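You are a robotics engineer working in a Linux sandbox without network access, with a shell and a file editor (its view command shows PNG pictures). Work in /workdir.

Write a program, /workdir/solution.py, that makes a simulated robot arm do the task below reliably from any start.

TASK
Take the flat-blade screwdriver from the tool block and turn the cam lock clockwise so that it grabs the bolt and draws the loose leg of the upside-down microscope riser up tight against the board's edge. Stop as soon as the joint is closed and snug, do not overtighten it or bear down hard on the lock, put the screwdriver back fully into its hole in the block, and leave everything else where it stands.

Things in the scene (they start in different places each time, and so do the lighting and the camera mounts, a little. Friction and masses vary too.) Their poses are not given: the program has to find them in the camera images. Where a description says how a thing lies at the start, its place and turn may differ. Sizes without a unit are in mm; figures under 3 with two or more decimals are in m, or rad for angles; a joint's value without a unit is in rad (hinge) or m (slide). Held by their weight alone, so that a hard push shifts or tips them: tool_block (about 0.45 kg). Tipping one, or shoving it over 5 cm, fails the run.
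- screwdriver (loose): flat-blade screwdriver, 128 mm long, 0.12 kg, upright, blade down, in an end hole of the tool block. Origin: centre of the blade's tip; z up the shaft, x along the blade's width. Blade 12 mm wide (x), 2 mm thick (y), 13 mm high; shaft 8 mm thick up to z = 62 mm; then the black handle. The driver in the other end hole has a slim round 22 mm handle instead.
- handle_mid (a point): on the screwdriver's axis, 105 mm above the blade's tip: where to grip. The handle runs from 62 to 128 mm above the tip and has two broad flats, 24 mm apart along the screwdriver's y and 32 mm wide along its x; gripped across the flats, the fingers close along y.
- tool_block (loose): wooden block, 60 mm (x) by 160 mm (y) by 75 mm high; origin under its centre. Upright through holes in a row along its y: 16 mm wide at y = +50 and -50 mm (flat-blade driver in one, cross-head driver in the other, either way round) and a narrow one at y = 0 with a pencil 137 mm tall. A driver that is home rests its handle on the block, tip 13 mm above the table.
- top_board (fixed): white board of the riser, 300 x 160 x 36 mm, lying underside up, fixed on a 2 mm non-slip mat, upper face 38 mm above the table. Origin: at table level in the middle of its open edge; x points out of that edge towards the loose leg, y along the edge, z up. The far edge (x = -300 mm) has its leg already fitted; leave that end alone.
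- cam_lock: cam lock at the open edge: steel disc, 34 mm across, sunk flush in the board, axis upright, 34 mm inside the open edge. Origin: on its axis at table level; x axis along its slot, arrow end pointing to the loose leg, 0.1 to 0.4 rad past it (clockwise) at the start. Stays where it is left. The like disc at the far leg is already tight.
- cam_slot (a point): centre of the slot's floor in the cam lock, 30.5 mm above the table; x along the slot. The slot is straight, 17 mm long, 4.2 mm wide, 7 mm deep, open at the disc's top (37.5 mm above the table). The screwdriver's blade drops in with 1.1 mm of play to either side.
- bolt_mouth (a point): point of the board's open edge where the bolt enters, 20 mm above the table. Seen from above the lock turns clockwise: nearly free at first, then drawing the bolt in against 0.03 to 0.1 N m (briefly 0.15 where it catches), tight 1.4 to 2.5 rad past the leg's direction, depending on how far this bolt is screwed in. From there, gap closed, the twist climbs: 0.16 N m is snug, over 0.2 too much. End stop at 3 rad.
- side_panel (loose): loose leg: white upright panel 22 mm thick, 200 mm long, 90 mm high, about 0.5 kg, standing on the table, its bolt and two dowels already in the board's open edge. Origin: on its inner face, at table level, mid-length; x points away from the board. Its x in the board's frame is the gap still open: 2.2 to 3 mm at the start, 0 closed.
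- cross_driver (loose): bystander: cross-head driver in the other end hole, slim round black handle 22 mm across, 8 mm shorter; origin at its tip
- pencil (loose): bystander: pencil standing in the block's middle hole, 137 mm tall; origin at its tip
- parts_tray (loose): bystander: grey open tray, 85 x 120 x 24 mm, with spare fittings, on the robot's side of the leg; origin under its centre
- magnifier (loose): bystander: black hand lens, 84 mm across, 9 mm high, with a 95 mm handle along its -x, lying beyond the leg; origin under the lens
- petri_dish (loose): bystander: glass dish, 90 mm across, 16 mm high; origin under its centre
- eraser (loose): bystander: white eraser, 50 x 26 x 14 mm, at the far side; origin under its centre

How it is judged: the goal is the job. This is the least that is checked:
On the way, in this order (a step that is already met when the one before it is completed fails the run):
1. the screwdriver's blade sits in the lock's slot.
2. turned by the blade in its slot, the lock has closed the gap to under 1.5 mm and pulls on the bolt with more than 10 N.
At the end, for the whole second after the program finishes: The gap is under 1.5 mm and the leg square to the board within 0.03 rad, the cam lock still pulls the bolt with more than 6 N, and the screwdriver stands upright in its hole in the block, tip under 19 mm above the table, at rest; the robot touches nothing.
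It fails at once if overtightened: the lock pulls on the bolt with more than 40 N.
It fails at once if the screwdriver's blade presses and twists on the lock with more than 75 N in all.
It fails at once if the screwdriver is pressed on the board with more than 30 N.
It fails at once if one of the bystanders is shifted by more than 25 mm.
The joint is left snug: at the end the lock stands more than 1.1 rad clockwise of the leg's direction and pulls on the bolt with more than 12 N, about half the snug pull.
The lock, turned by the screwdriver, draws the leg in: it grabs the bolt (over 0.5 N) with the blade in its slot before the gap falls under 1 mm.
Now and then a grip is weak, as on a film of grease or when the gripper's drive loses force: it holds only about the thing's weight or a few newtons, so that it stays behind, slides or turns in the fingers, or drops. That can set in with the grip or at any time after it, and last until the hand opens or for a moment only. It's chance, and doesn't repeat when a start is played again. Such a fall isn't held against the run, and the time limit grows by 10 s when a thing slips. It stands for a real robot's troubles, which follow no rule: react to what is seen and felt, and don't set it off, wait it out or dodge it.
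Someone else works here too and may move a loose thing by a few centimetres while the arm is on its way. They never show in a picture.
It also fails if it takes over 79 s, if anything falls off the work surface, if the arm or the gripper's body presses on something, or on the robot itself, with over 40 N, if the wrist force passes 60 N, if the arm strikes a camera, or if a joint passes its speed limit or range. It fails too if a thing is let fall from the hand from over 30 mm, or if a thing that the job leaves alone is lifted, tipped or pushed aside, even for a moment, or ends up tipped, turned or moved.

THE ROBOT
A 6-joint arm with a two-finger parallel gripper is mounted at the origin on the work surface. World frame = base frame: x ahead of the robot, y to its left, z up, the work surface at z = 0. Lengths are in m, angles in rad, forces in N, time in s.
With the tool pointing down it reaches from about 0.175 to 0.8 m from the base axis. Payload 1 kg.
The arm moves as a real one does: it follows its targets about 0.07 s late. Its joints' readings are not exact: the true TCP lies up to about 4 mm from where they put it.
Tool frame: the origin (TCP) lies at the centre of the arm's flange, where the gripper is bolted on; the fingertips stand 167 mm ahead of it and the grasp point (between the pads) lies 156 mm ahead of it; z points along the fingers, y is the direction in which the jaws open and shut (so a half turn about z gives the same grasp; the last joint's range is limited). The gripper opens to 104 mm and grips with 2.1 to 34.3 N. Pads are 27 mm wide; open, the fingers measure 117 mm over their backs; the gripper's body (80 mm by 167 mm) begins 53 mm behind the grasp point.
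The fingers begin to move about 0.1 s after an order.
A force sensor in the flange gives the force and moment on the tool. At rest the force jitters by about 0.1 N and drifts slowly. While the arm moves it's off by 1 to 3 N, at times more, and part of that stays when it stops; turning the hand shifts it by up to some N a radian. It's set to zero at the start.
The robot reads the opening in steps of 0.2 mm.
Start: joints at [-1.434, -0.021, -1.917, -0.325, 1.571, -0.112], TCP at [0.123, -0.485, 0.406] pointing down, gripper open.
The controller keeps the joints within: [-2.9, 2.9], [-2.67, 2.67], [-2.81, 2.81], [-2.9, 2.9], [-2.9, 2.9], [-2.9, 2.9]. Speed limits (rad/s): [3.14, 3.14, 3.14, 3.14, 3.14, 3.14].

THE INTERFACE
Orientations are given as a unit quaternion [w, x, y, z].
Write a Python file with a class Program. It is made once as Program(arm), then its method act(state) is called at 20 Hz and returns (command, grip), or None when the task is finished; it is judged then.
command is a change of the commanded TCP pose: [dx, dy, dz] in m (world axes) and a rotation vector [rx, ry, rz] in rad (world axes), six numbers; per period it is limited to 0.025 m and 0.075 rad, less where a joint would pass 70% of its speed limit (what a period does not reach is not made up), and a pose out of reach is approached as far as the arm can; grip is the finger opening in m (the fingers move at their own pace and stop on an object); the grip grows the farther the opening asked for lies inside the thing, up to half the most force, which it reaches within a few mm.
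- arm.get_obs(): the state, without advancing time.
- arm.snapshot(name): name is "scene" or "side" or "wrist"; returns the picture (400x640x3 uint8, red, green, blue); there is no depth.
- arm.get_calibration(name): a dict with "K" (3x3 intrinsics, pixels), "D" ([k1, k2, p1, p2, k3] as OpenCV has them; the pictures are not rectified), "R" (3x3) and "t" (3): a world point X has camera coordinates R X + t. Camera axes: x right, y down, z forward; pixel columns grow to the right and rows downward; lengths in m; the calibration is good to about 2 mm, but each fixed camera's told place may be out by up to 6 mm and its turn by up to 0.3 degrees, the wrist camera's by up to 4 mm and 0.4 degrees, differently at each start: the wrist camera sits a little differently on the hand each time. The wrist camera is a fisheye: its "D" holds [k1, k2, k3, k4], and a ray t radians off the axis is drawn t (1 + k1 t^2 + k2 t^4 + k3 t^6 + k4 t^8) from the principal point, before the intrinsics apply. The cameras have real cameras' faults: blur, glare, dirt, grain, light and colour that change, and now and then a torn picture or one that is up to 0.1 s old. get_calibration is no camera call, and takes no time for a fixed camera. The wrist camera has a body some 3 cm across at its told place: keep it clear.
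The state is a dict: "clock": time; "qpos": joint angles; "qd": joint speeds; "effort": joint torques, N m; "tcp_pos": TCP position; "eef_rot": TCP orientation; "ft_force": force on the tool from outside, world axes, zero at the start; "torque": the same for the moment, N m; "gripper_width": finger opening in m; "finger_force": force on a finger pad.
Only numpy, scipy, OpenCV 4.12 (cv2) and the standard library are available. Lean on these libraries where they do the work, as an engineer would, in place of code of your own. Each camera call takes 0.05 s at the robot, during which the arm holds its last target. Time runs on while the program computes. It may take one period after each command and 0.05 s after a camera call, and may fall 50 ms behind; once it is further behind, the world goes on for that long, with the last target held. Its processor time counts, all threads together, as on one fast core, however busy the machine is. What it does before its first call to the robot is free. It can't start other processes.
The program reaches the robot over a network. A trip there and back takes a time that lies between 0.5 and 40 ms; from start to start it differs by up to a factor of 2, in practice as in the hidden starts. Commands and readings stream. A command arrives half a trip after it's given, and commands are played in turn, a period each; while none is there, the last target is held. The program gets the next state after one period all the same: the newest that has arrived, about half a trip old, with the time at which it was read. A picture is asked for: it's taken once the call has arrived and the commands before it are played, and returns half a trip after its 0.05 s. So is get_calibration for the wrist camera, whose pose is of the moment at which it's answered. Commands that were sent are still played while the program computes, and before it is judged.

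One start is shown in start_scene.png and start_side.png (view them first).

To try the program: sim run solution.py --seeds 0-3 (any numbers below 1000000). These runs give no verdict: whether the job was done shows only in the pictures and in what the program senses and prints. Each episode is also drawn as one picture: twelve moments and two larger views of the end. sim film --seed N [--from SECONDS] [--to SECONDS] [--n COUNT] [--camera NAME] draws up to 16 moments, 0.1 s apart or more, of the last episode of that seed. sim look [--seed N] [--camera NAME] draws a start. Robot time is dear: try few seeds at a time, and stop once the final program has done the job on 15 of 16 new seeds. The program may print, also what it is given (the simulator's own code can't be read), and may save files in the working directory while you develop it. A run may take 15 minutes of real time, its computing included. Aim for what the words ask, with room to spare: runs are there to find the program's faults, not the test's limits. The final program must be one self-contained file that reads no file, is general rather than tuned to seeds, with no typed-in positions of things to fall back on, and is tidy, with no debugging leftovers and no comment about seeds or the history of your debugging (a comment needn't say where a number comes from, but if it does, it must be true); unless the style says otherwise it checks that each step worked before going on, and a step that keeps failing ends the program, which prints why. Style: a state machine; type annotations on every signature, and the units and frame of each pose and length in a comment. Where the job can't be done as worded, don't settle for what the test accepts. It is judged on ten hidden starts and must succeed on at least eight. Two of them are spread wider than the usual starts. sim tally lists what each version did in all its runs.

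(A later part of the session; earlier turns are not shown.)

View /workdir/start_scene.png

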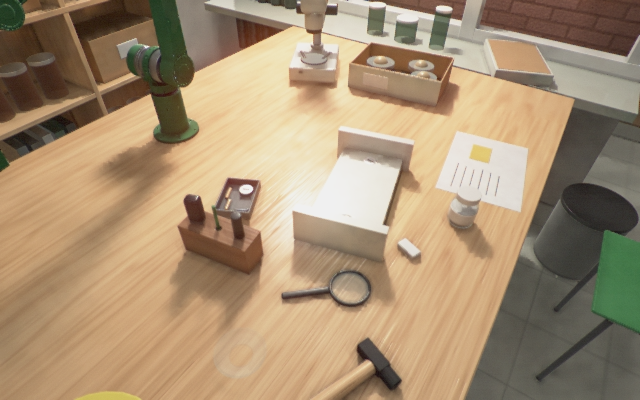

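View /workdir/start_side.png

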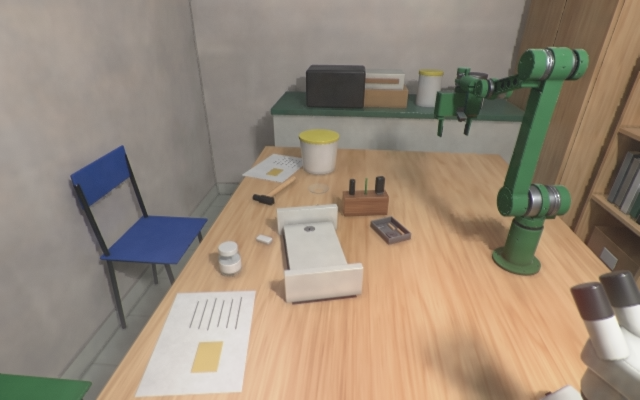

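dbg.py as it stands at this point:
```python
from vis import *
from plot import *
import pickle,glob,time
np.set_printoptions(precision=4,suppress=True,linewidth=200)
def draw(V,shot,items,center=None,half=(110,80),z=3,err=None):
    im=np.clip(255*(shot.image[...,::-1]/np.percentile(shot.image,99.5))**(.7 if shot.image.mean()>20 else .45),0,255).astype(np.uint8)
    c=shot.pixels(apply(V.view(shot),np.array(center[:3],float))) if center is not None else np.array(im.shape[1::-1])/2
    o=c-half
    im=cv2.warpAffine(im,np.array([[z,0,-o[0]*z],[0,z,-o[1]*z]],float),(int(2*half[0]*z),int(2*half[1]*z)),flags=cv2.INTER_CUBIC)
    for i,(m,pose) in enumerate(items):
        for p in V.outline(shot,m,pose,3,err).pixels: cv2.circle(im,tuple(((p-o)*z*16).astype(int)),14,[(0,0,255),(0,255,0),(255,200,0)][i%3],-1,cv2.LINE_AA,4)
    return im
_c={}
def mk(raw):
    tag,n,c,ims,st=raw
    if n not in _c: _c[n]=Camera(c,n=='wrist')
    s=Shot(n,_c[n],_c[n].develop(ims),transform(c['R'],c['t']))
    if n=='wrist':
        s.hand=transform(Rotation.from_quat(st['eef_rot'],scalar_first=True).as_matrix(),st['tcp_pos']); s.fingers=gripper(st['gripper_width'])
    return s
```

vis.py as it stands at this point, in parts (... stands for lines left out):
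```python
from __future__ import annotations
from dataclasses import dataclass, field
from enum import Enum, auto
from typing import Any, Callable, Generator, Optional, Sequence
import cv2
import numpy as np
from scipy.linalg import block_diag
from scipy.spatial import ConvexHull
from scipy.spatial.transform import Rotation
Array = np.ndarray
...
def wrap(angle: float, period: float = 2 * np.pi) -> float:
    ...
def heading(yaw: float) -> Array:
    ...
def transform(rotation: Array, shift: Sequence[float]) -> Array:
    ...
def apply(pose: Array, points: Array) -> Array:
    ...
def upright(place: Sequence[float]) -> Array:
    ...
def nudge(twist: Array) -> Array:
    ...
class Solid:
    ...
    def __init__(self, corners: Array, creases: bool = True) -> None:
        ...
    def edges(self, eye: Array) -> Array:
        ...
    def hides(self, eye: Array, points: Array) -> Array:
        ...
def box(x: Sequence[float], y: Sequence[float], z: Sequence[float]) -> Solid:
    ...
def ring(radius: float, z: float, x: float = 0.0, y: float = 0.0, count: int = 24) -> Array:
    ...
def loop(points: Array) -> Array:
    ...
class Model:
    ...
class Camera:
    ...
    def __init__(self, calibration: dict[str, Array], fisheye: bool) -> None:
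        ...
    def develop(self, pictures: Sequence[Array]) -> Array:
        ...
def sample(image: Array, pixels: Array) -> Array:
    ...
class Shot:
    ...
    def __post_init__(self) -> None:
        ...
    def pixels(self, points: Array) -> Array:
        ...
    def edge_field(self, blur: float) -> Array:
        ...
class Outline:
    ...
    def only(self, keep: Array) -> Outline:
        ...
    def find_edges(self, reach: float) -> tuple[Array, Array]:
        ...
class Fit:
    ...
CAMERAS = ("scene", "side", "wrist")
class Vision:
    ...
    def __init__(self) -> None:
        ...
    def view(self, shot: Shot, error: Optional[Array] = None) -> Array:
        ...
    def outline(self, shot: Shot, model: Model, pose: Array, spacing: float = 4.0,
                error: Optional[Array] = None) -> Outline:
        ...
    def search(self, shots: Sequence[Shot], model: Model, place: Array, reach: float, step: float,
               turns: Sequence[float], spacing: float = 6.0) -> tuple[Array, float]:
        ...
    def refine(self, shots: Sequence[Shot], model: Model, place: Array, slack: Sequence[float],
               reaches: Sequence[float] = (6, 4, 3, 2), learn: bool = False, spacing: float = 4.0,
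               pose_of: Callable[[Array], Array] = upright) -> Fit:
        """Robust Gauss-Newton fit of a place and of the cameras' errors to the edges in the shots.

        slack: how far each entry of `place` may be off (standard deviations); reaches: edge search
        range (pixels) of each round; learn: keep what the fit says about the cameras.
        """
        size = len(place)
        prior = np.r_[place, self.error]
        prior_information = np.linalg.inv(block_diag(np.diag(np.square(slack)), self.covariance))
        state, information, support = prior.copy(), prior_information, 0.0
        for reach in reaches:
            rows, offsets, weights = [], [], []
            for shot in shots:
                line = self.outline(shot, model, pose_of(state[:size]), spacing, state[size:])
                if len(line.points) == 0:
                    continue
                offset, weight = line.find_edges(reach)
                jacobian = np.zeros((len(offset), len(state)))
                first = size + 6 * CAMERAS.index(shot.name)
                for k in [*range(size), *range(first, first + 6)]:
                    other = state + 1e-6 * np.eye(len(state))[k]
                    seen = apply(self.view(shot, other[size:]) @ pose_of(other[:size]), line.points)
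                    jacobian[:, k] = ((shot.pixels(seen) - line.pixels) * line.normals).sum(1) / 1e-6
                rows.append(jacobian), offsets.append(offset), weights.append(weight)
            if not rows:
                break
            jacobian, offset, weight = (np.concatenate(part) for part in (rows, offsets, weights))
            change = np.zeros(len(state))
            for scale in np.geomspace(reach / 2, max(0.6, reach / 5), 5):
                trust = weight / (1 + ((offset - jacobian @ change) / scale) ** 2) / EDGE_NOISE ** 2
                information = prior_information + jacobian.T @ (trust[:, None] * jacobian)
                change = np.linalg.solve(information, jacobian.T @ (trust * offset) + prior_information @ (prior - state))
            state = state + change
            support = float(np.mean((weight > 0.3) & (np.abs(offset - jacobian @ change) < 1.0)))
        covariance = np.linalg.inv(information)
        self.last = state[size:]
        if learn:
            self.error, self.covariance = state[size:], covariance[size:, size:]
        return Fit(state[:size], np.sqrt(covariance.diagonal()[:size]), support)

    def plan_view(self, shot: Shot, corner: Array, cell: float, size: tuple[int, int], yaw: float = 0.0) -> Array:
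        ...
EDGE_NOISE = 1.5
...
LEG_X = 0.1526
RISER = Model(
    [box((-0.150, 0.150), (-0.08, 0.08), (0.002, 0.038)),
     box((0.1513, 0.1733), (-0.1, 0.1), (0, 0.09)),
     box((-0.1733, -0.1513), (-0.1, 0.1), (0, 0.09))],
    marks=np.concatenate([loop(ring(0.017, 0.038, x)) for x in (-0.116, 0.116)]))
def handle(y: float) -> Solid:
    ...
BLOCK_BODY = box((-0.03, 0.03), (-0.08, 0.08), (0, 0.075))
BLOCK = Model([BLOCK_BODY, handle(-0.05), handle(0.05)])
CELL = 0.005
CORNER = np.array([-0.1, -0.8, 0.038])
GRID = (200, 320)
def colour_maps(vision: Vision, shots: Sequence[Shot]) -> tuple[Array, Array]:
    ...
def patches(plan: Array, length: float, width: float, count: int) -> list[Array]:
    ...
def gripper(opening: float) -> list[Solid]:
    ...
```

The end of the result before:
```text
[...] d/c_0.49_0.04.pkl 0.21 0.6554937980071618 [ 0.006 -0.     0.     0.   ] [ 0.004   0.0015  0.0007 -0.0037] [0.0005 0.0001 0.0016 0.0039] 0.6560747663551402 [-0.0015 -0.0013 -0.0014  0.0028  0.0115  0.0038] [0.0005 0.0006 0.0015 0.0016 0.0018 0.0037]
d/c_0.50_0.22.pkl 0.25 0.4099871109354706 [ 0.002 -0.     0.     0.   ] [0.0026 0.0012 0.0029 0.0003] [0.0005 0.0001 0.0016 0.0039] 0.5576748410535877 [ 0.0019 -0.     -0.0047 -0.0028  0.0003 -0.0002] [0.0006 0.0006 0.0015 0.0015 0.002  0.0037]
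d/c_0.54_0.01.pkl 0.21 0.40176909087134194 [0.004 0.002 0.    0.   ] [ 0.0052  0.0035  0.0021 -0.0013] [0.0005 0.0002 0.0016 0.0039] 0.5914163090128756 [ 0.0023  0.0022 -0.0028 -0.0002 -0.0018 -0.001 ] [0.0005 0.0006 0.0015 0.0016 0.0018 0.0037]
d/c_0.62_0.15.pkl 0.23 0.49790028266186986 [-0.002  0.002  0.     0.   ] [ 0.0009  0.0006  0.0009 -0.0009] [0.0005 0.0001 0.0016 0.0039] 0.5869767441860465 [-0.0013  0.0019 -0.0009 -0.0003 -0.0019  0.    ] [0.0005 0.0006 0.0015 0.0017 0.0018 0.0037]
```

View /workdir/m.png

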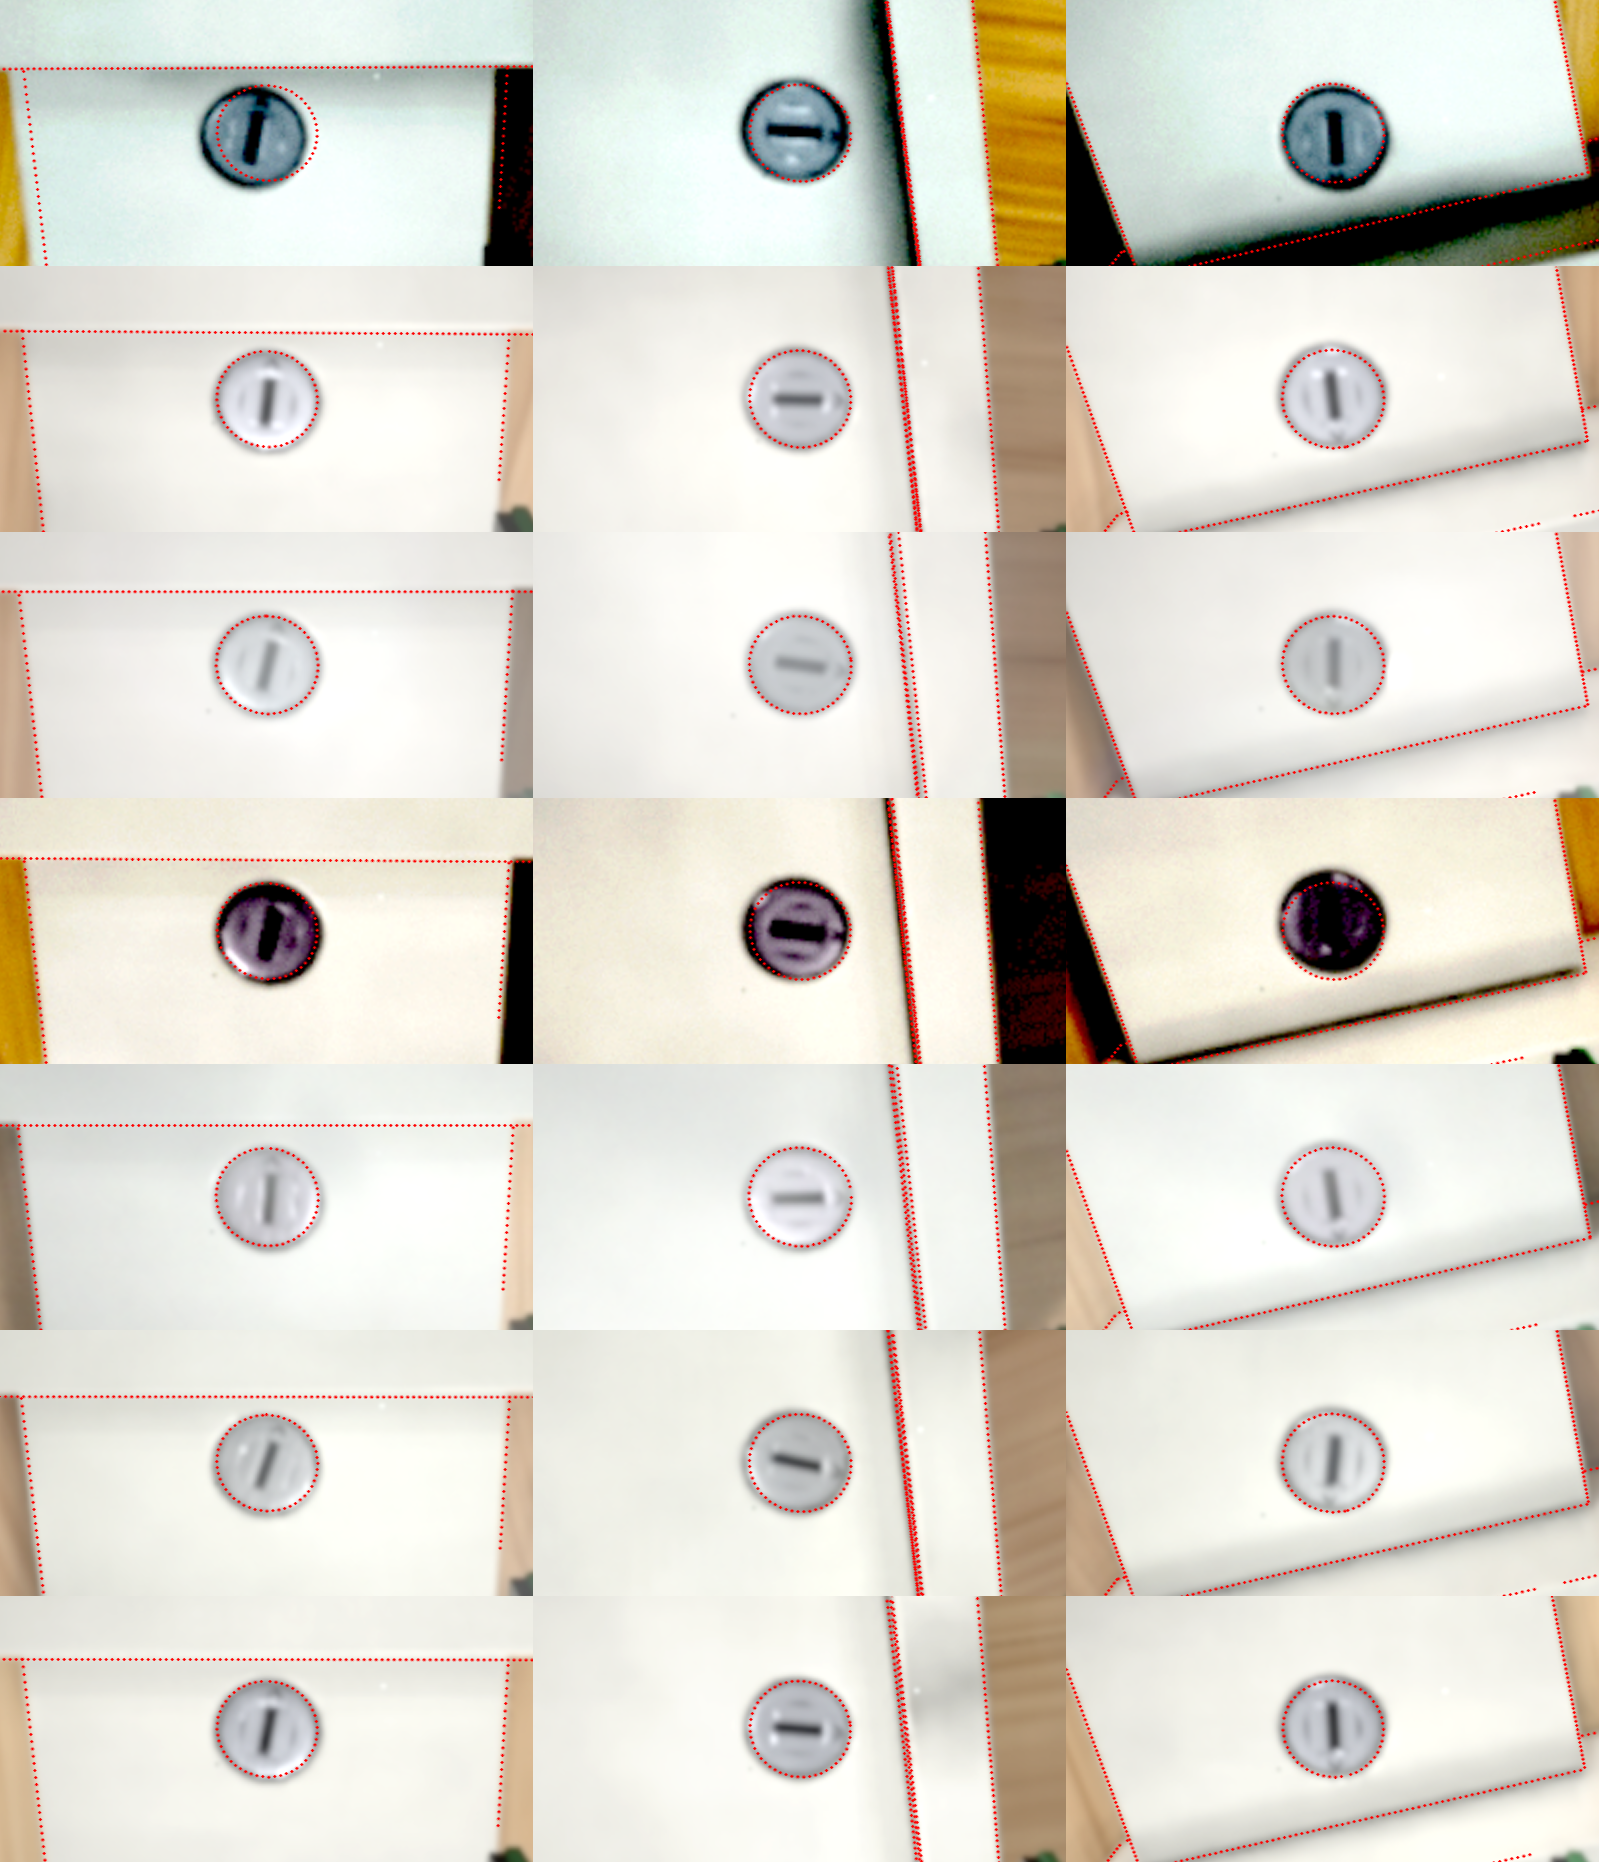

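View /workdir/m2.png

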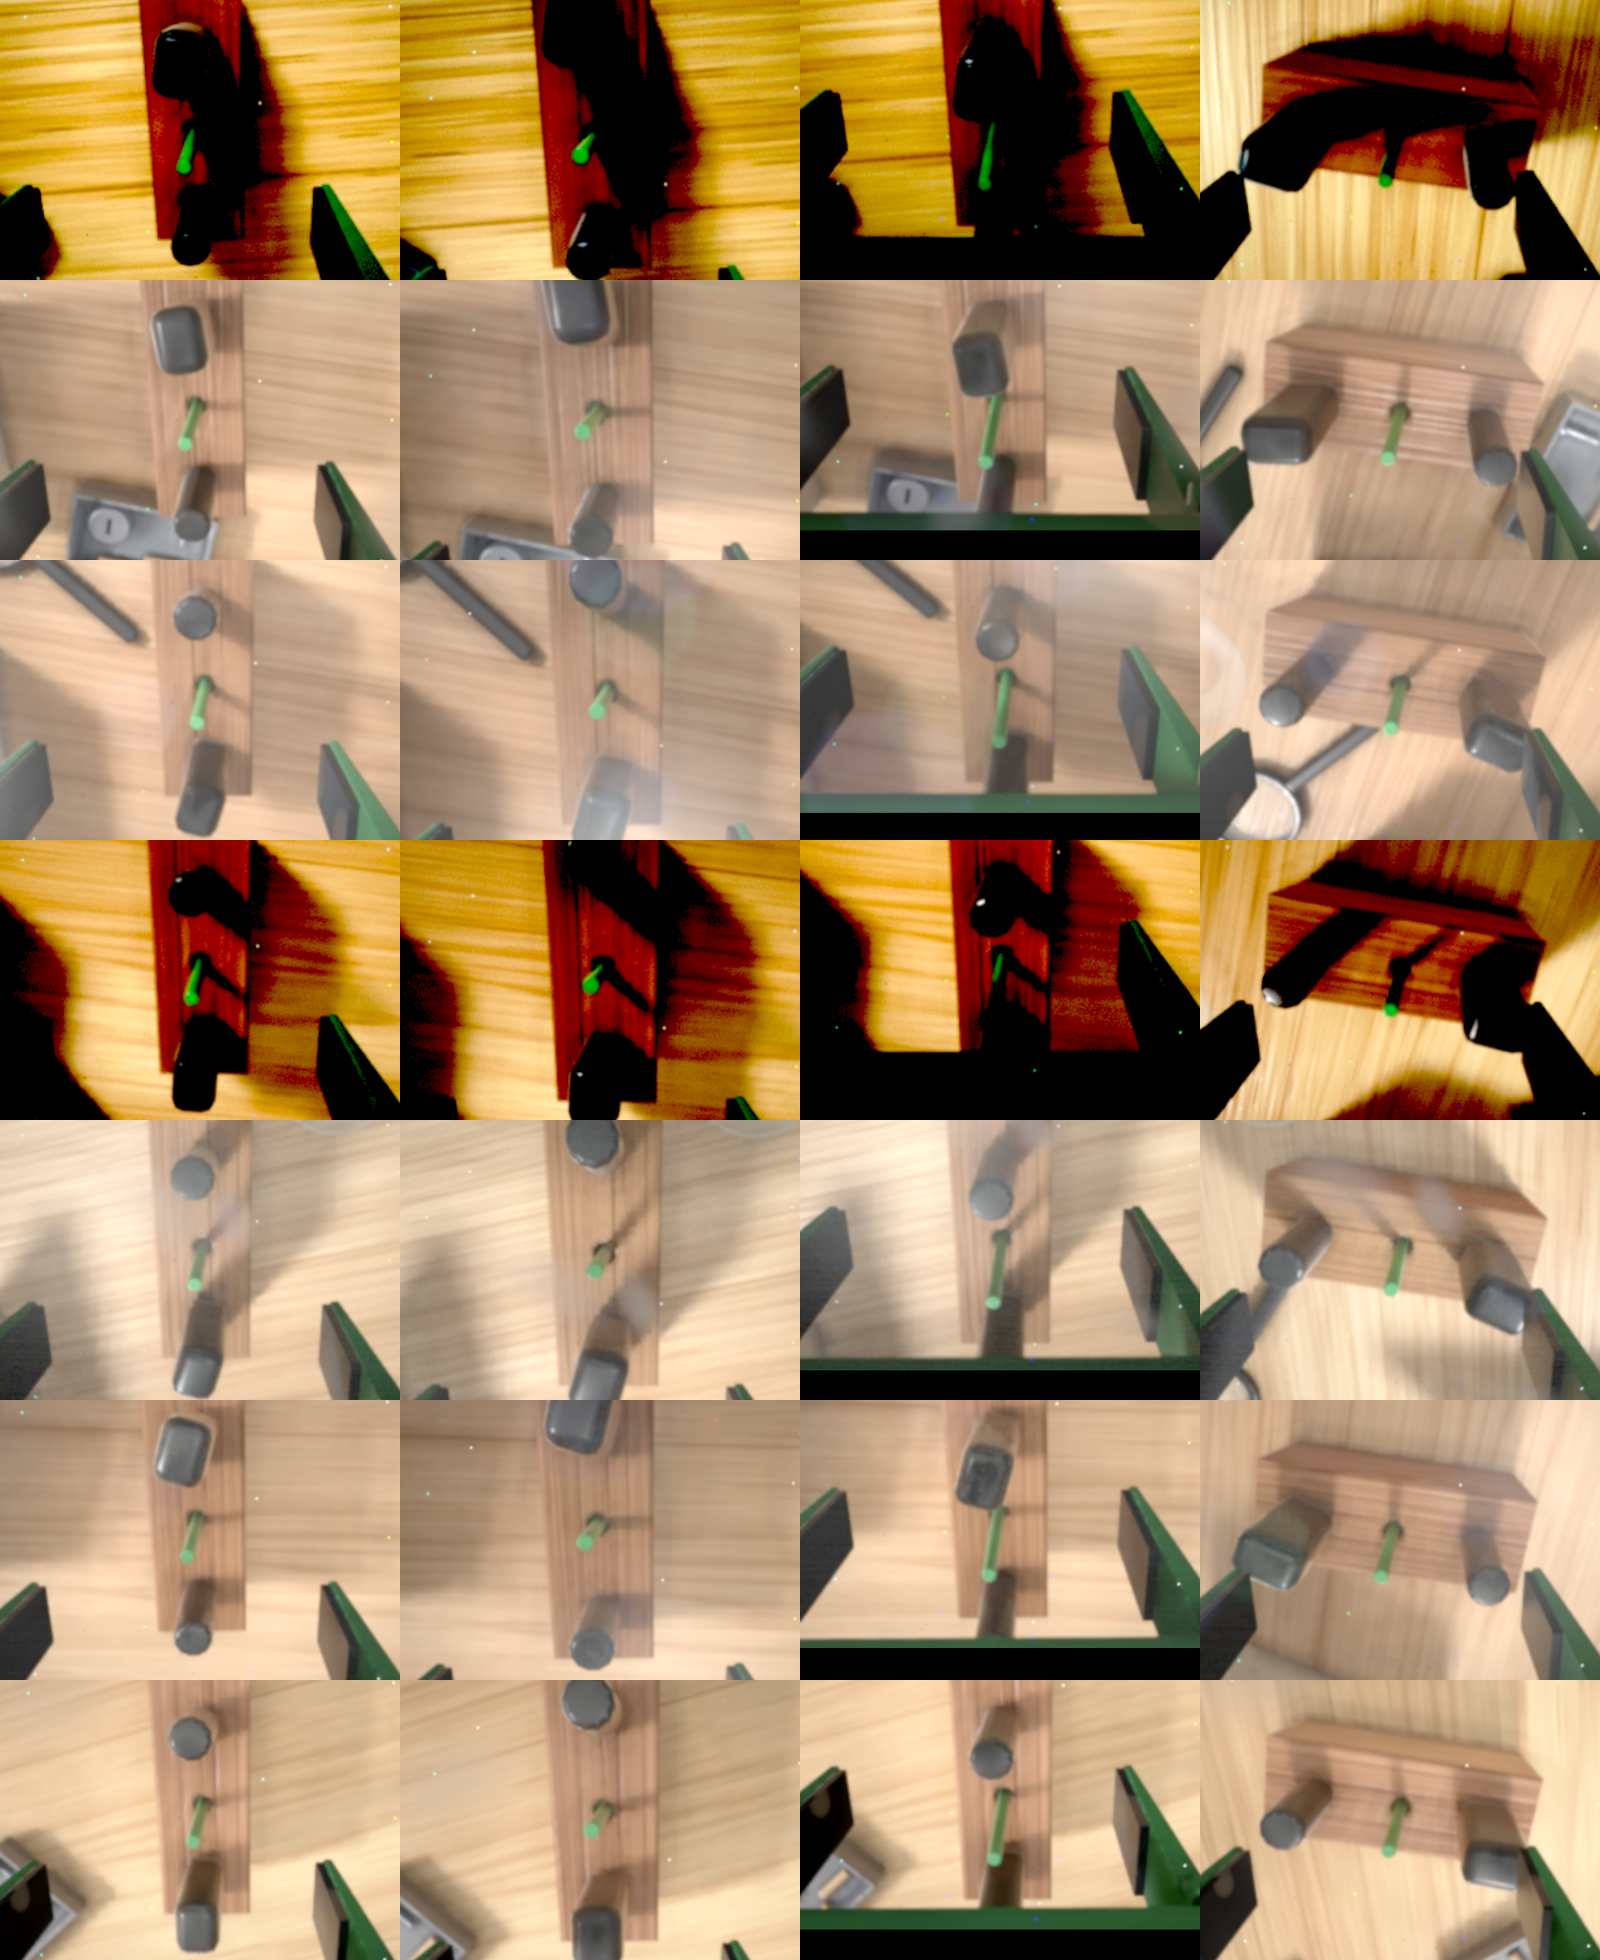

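```bash
cd /workdir; python3 - <<'E'
s=open('vis.py').read()
s=s.replace("""               pose_of: Callable[[Array], Array] = upright) -> Fit:""","""               pose_of: Callable[[Array], Array] = upright, hints: Sequence[Array] = ()) -> Fit:""")
s=s.replace("""learn: keep what the fit says about the cameras.
""","""learn: keep what the fit says about the cameras; hints: per shot,
        the place at which to look for the edges in the first round.
""")
s=s.replace("""        for reach in reaches:
            rows, offsets, weights = [], [], []
            for shot in shots:
                line = self.outline(shot, model, pose_of(state[:size]), spacing, state[size:])
                if len(line.points) == 0:
                    continue
                offset, weight = line.find_edges(reach)
                jacobian = np.zeros((len(offset), len(state)))
                first = size + 6 * CAMERAS.index(shot.name)
                for k in [*range(size), *range(first, first + 6)]:
                    other = state + 1e-6 * np.eye(len(state))[k]
                    seen = apply(self.view(shot, other[size:]) @ pose_of(other[:size]), line.points)
                    jacobian[:, k] = ((shot.pixels(seen) - line.pixels) * line.normals).sum(1) / 1e-6
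                rows.append(jacobian), offsets.append(offset), weights.append(weight)
            if not rows:
                break
            jacobian, offset, weight = (np.concatenate(part) for part in (rows, offsets, weights))
            change = np.zeros(len(state))
            for scale in np.geomspace(reach / 2, max(0.6, reach / 5), 5):
""","""
        def misfit(line: Outline, at: Array) -> Array:
            seen = apply(self.view(line.shot, at[size:]) @ pose_of(at[:size]), line.points)
            return ((line.shot.pixels(seen) - line.pixels) * line.normals).sum(1)

        for reach in reaches:
            parts = []
            for shot, hint in zip(shots, hints or [state[:size]] * len(shots)):
                line = self.outline(shot, model, pose_of(hint), spacing, state[size:])
                if len(line.points) == 0:
                    continue
                offset, weight = line.find_edges(reach)
                here, jacobian = misfit(line, state), np.zeros((len(offset), len(state)))
                first = size + 6 * CAMERAS.index(shot.name)
                for k in [*range(size), *range(first, first + 6)]:
                    jacobian[:, k] = (misfit(line, state + 1e-6 * np.eye(len(state))[k]) - here) / 1e-6
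                parts.append((jacobian, offset - here, weight))
            if not parts:
                break
            jacobian, offset, weight = (np.concatenate(part) for part in zip(*parts))
            change, widest, hints = np.zeros(len(state)), 20 if hints else reach / 2, ()
            for scale in np.geomspace(widest, max(0.6, reach / 5), 6):
""")
i=s.index("LEG_X"); j=s.index("CELL = ")
s=s[:i]+'''LOCK_X = 0.116
BOARD = box((-0.150, 0.150), (-0.08, 0.08), (0.002, 0.038))
LEGS = [box((0.1526, 0.1746), (-0.1, 0.1), (0, 0.09)), box((-0.172, -0.150), (-0.1, 0.1), (0.002, 0.09))]
RISER = Model([BOARD, *LEGS], marks=np.concatenate([loop(ring(0.0177, 0.038, x)) for x in (-LOCK_X, LOCK_X)]))
SLOT = loop(np.array([[-0.0085, -0.0021, 0.0375], [0.0085, -0.0021, 0.0375], [0.0085, 0.0021, 0.0375], [-0.0085, 0.0021, 0.0375]]))
LOCK = Model([], marks=np.r_[loop(ring(0.0177, 0.038)), SLOT])


def flat_section(z: float, inset: float = 0.0) -> Array:
    """Outline of the flat handle at a height above the tip, drawn in by `inset` (m)."""
    return np.array([[sx * (0.011 + (0.005 - inset) * np.cos(a)), sy * (0.007 + (0.005 - inset) * np.sin(a)), z]
                     for sx in (-1, 1) for sy in (-1, 1) for a in np.linspace(0, np.pi / 2, 3)])


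HANDLE = Solid(np.r_[flat_section(0.062), flat_section(0.125), flat_section(0.128, 0.003)], creases=False)
ROUND_HANDLE = Solid(np.r_[ring(0.011, 0.062, count=16), ring(0.011, 0.118, count=16), ring(0.009, 0.120, count=16)], creases=False)
SHAFT = Solid(np.r_[ring(0.004, 0.013, count=12), ring(0.004, 0.063, count=12)], creases=False)
BLADE = Solid(box((-0.006, 0.006), (-0.001, 0.001), (0, 0.013)).corners, creases=False)
DRIVER = Model([HANDLE, SHAFT, BLADE])
FLAT, ROUND = Model([HANDLE]), Model([ROUND_HANDLE])


def handle(y: float) -> Solid:
    return Solid(np.r_[ring(0.013, 0.075, y=y, count=12), ring(0.013, 0.137, y=y, count=12)], creases=False)


BLOCK_BODY = box((-0.03, 0.03), (-0.08, 0.08), (0, 0.075))
BLOCK = Model([BLOCK_BODY, handle(-0.05), handle(0.05)])
BARE_BLOCK = Model([BLOCK_BODY], covers=[handle(-0.05), handle(0.05)])

'''+s[j:]
open('vis.py','w').write(s)
E
cat > t3.py <<'E'
from dbg import *
out=[];out2=[]
for f in sorted(glob.glob('d/c_*')):
    raw,log,fr,fb=pickle.load(open(f,'rb')); V=Vision(); S=[mk(r) for r in raw]
    t=time.process_time()
    W=S[2:5]
    H=[V.search([s],RISER,fr,0.026,0.002,[-.02,0,.02],8)[0] for s in W]
    fit=V.refine(W+S[:2],RISER,np.mean(H,0),[.004,.004,.002,.02],learn=True,spacing=5,hints=H+[fr,fr],reaches=(4,4,3,2))
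    lock=fit.place+[*(.116*heading(fit.place[3])),0]
    p,sc=V.search(W,LOCK,lock,0.001,0.001,np.arange(-np.pi/2,np.pi/2,.08),2)
    fl=V.refine(W,LOCK,p,[.002,.002,.0005,.1],(3,2,2),True,1.5)
    print(f,round(time.process_time()-t,2),fit.place-fr,round(fit.support,2),V.error[12:],'lock',fl.place-lock,p[3]-lock[3],round(fl.support,2),round(sc,2))
    out+=[draw(V,s,[(RISER,upright(fit.place)),(LOCK,upright(fl.place))],lock+[0,0,.038,0],(66.7,35),4) for s in W]
    B=[S[i] for i in (5,10,6,7)]
    p,sc=V.search(B,BARE_BLOCK,fb,0.012,0.002,np.arange(-.06,.07,.02))
    f2=V.refine(B,BARE_BLOCK,p,[.004,.004,.002,.03])
    fw=V.refine(B[:2],BARE_BLOCK,p,[.004,.004,.002,.03])
    ff=V.refine(S[:2],BARE_BLOCK,p,[.004,.004,.002,.03])
    print('   block',f2.place-fb,round(sc,2),round(f2.support,2),'w',fw.place-f2.place,'f',ff.place-f2.place)
    items=[(BARE_BLOCK,upright(f2.place))]; c=[]
    for e in (-1,1):
        h=np.r_[apply(upright(f2.place),np.array([0,e*.05,.013])),f2.place[3]+np.pi/2]
        a=V.search(B,FLAT,h,0.003,0.001,np.arange(-np.pi/2,np.pi/2,.13),3); b=V.search(B,ROUND,h,0.003,0.001,[0],3)
        c.append((a[1]-b[1],a[0],b[0],h))
    c.sort(key=lambda x:-x[0])
    fh=V.refine(B,FLAT,c[0][1],[.002,.002,.001,.1],(3,2,2),spacing=2)
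    print('   handle',round(c[0][0],2),round(c[1][0],2),fh.place-c[0][3],round(fh.support,2))
    items+=[(FLAT,upright(fh.place)),(ROUND,upright(c[1][2]))]
    out2+=[draw(V,S[i],items,fh.place+[0,0,.1,0],(80,56),2.5) for i in (5,8,9,10)]
cv2.imwrite('m.png',grid(out,3));cv2.imwrite('m2.png',grid(out2,4))
E
export OMP_NUM_THREADS=1 OPENBLAS_NUM_THREADS=1; python3 t3.py
```

View /workdir/m.png

View /workdir/m2.png

```text
d/c_0.41_0.28.pkl 0.58 [0.0006 0.0072 0.0004 0.0034] 0.65 [-0.0012  0.0022 -0.0039 -0.0026 -0.0018 -0.0022] lock [ 0.0012 -0.0001  0.0003 -0.2053] -0.21079632679489535 0.48 0.86
   block [ 0.0018  0.0027 -0.001   0.0142] 0.53 0.64 w [ 0.     -0.      0.0001  0.0003] f [-0.001   0.0011 -0.0008 -0.0072]
   handle 0.25 -0.34 [-0.0008 -0.0002 -0.0018 -0.2372] 0.46
d/c_0.45_0.07.pkl 0.49 [ 0.0006  0.0067  0.0013 -0.004 ] 0.7 [ 0.0011  0.0016 -0.0033  0.001  -0.0025  0.0014] lock [ 0.0002 -0.0013  0.     -0.1276] -0.13079632679489528 0.62 0.67
   block [0.0008 0.0041 0.0006 0.0192] 0.38 0.54 w [ 0.      0.     -0.0002  0.0007] f [-0.0007  0.0007  0.0002 -0.0094]
   handle 0.16 -0.31 [ 0.0009 -0.0031 -0.0003 -0.0335] 0.48
d/c_0.46_0.06.pkl 0.53 [ 0.002   0.0006  0.0013 -0.    ] 0.66 [ 0.0031  0.0005 -0.0041  0.0032 -0.0005 -0.0004] lock [ 0.0002 -0.0016 -0.     -0.2553] -0.2907963267948954 0.61 0.64
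   block [ 0.0022 -0.0008 -0.0002  0.0046] 0.36 0.56 w [-0.     -0.     -0.      0.0006] f [-0.0004  0.0013  0.0002 -0.0071]
   handle 0.02 -0.43 [-0.0011 -0.0016 -0.0002 -0.2782] 0.42
d/c_0.49_0.04.pkl 0.75 [ 0.0034  0.0041  0.0001 -0.0026] 0.67 [ 0.0018 -0.0032 -0.0016 -0.0012  0.0016  0.0028] lock [-0.001  -0.0005  0.     -0.2498] -0.21079632679489535 0.47 0.76
   block [0.0024 0.0023 0.0007 0.0012] 0.6 0.64 w [-0.     -0.      0.0001  0.001 ] f [-0.0003  0.0008 -0.001  -0.004 ]
   handle 0.11 -0.41 [-0.0021 -0.0001 -0.0018 -0.123 ] 0.55
d/c_0.50_0.22.pkl 0.53 [0.0027 0.0024 0.0026 0.    ] 0.67 [ 0.0024  0.0002 -0.0052 -0.0024 -0.0008 -0.0003] lock [-0.0003 -0.0011  0.     -0.1111] -0.13079632679489528 0.55 0.6
   block [ 0.0017 -0.0003 -0.     -0.0012] 0.45 0.65 w [ 0.      0.     -0.0002  0.0006] f [-0.      0.0021  0.0009 -0.0022]
   handle 0.1 -0.33 [-0.0016 -0.0014 -0.0008 -0.3067] 0.47
d/c_0.54_0.01.pkl 0.44 [0.0056 0.0048 0.002  0.    ] 0.7 [ 0.0028  0.002  -0.0043 -0.0021 -0.0034 -0.0009] lock [ 0.0001 -0.0009  0.0001 -0.355 ] -0.3707963267948955 0.61 0.71
   block [ 0.0057  0.0036 -0.0002  0.0141] 0.4 0.56 w [-0.0001 -0.     -0.0003  0.0004] f [-0.0004 -0.0001  0.001  -0.0126]
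   handle 0.09 -0.4 [ 0.0012 -0.0013 -0.0004 -0.4395] 0.43
d/c_0.62_0.15.pkl 0.5 [ 0.0008  0.002   0.0006 -0.0006] 0.69 [-0.0013  0.0022 -0.0025 -0.0003 -0.0017  0.0001] lock [ 0.0003 -0.0008  0.0001 -0.2101] -0.21079632679489535 0.65 0.76
   block [ 0.0024 -0.0002 -0.0018  0.0042] 0.39 0.55 w [ 0. -0. -0.  0.] f [-0.0014  0.0014  0.0006 -0.0037]
   handle 0.04 -0.32 [-0.0017 -0.0013  0.0001 -0.0656] 0.52
```

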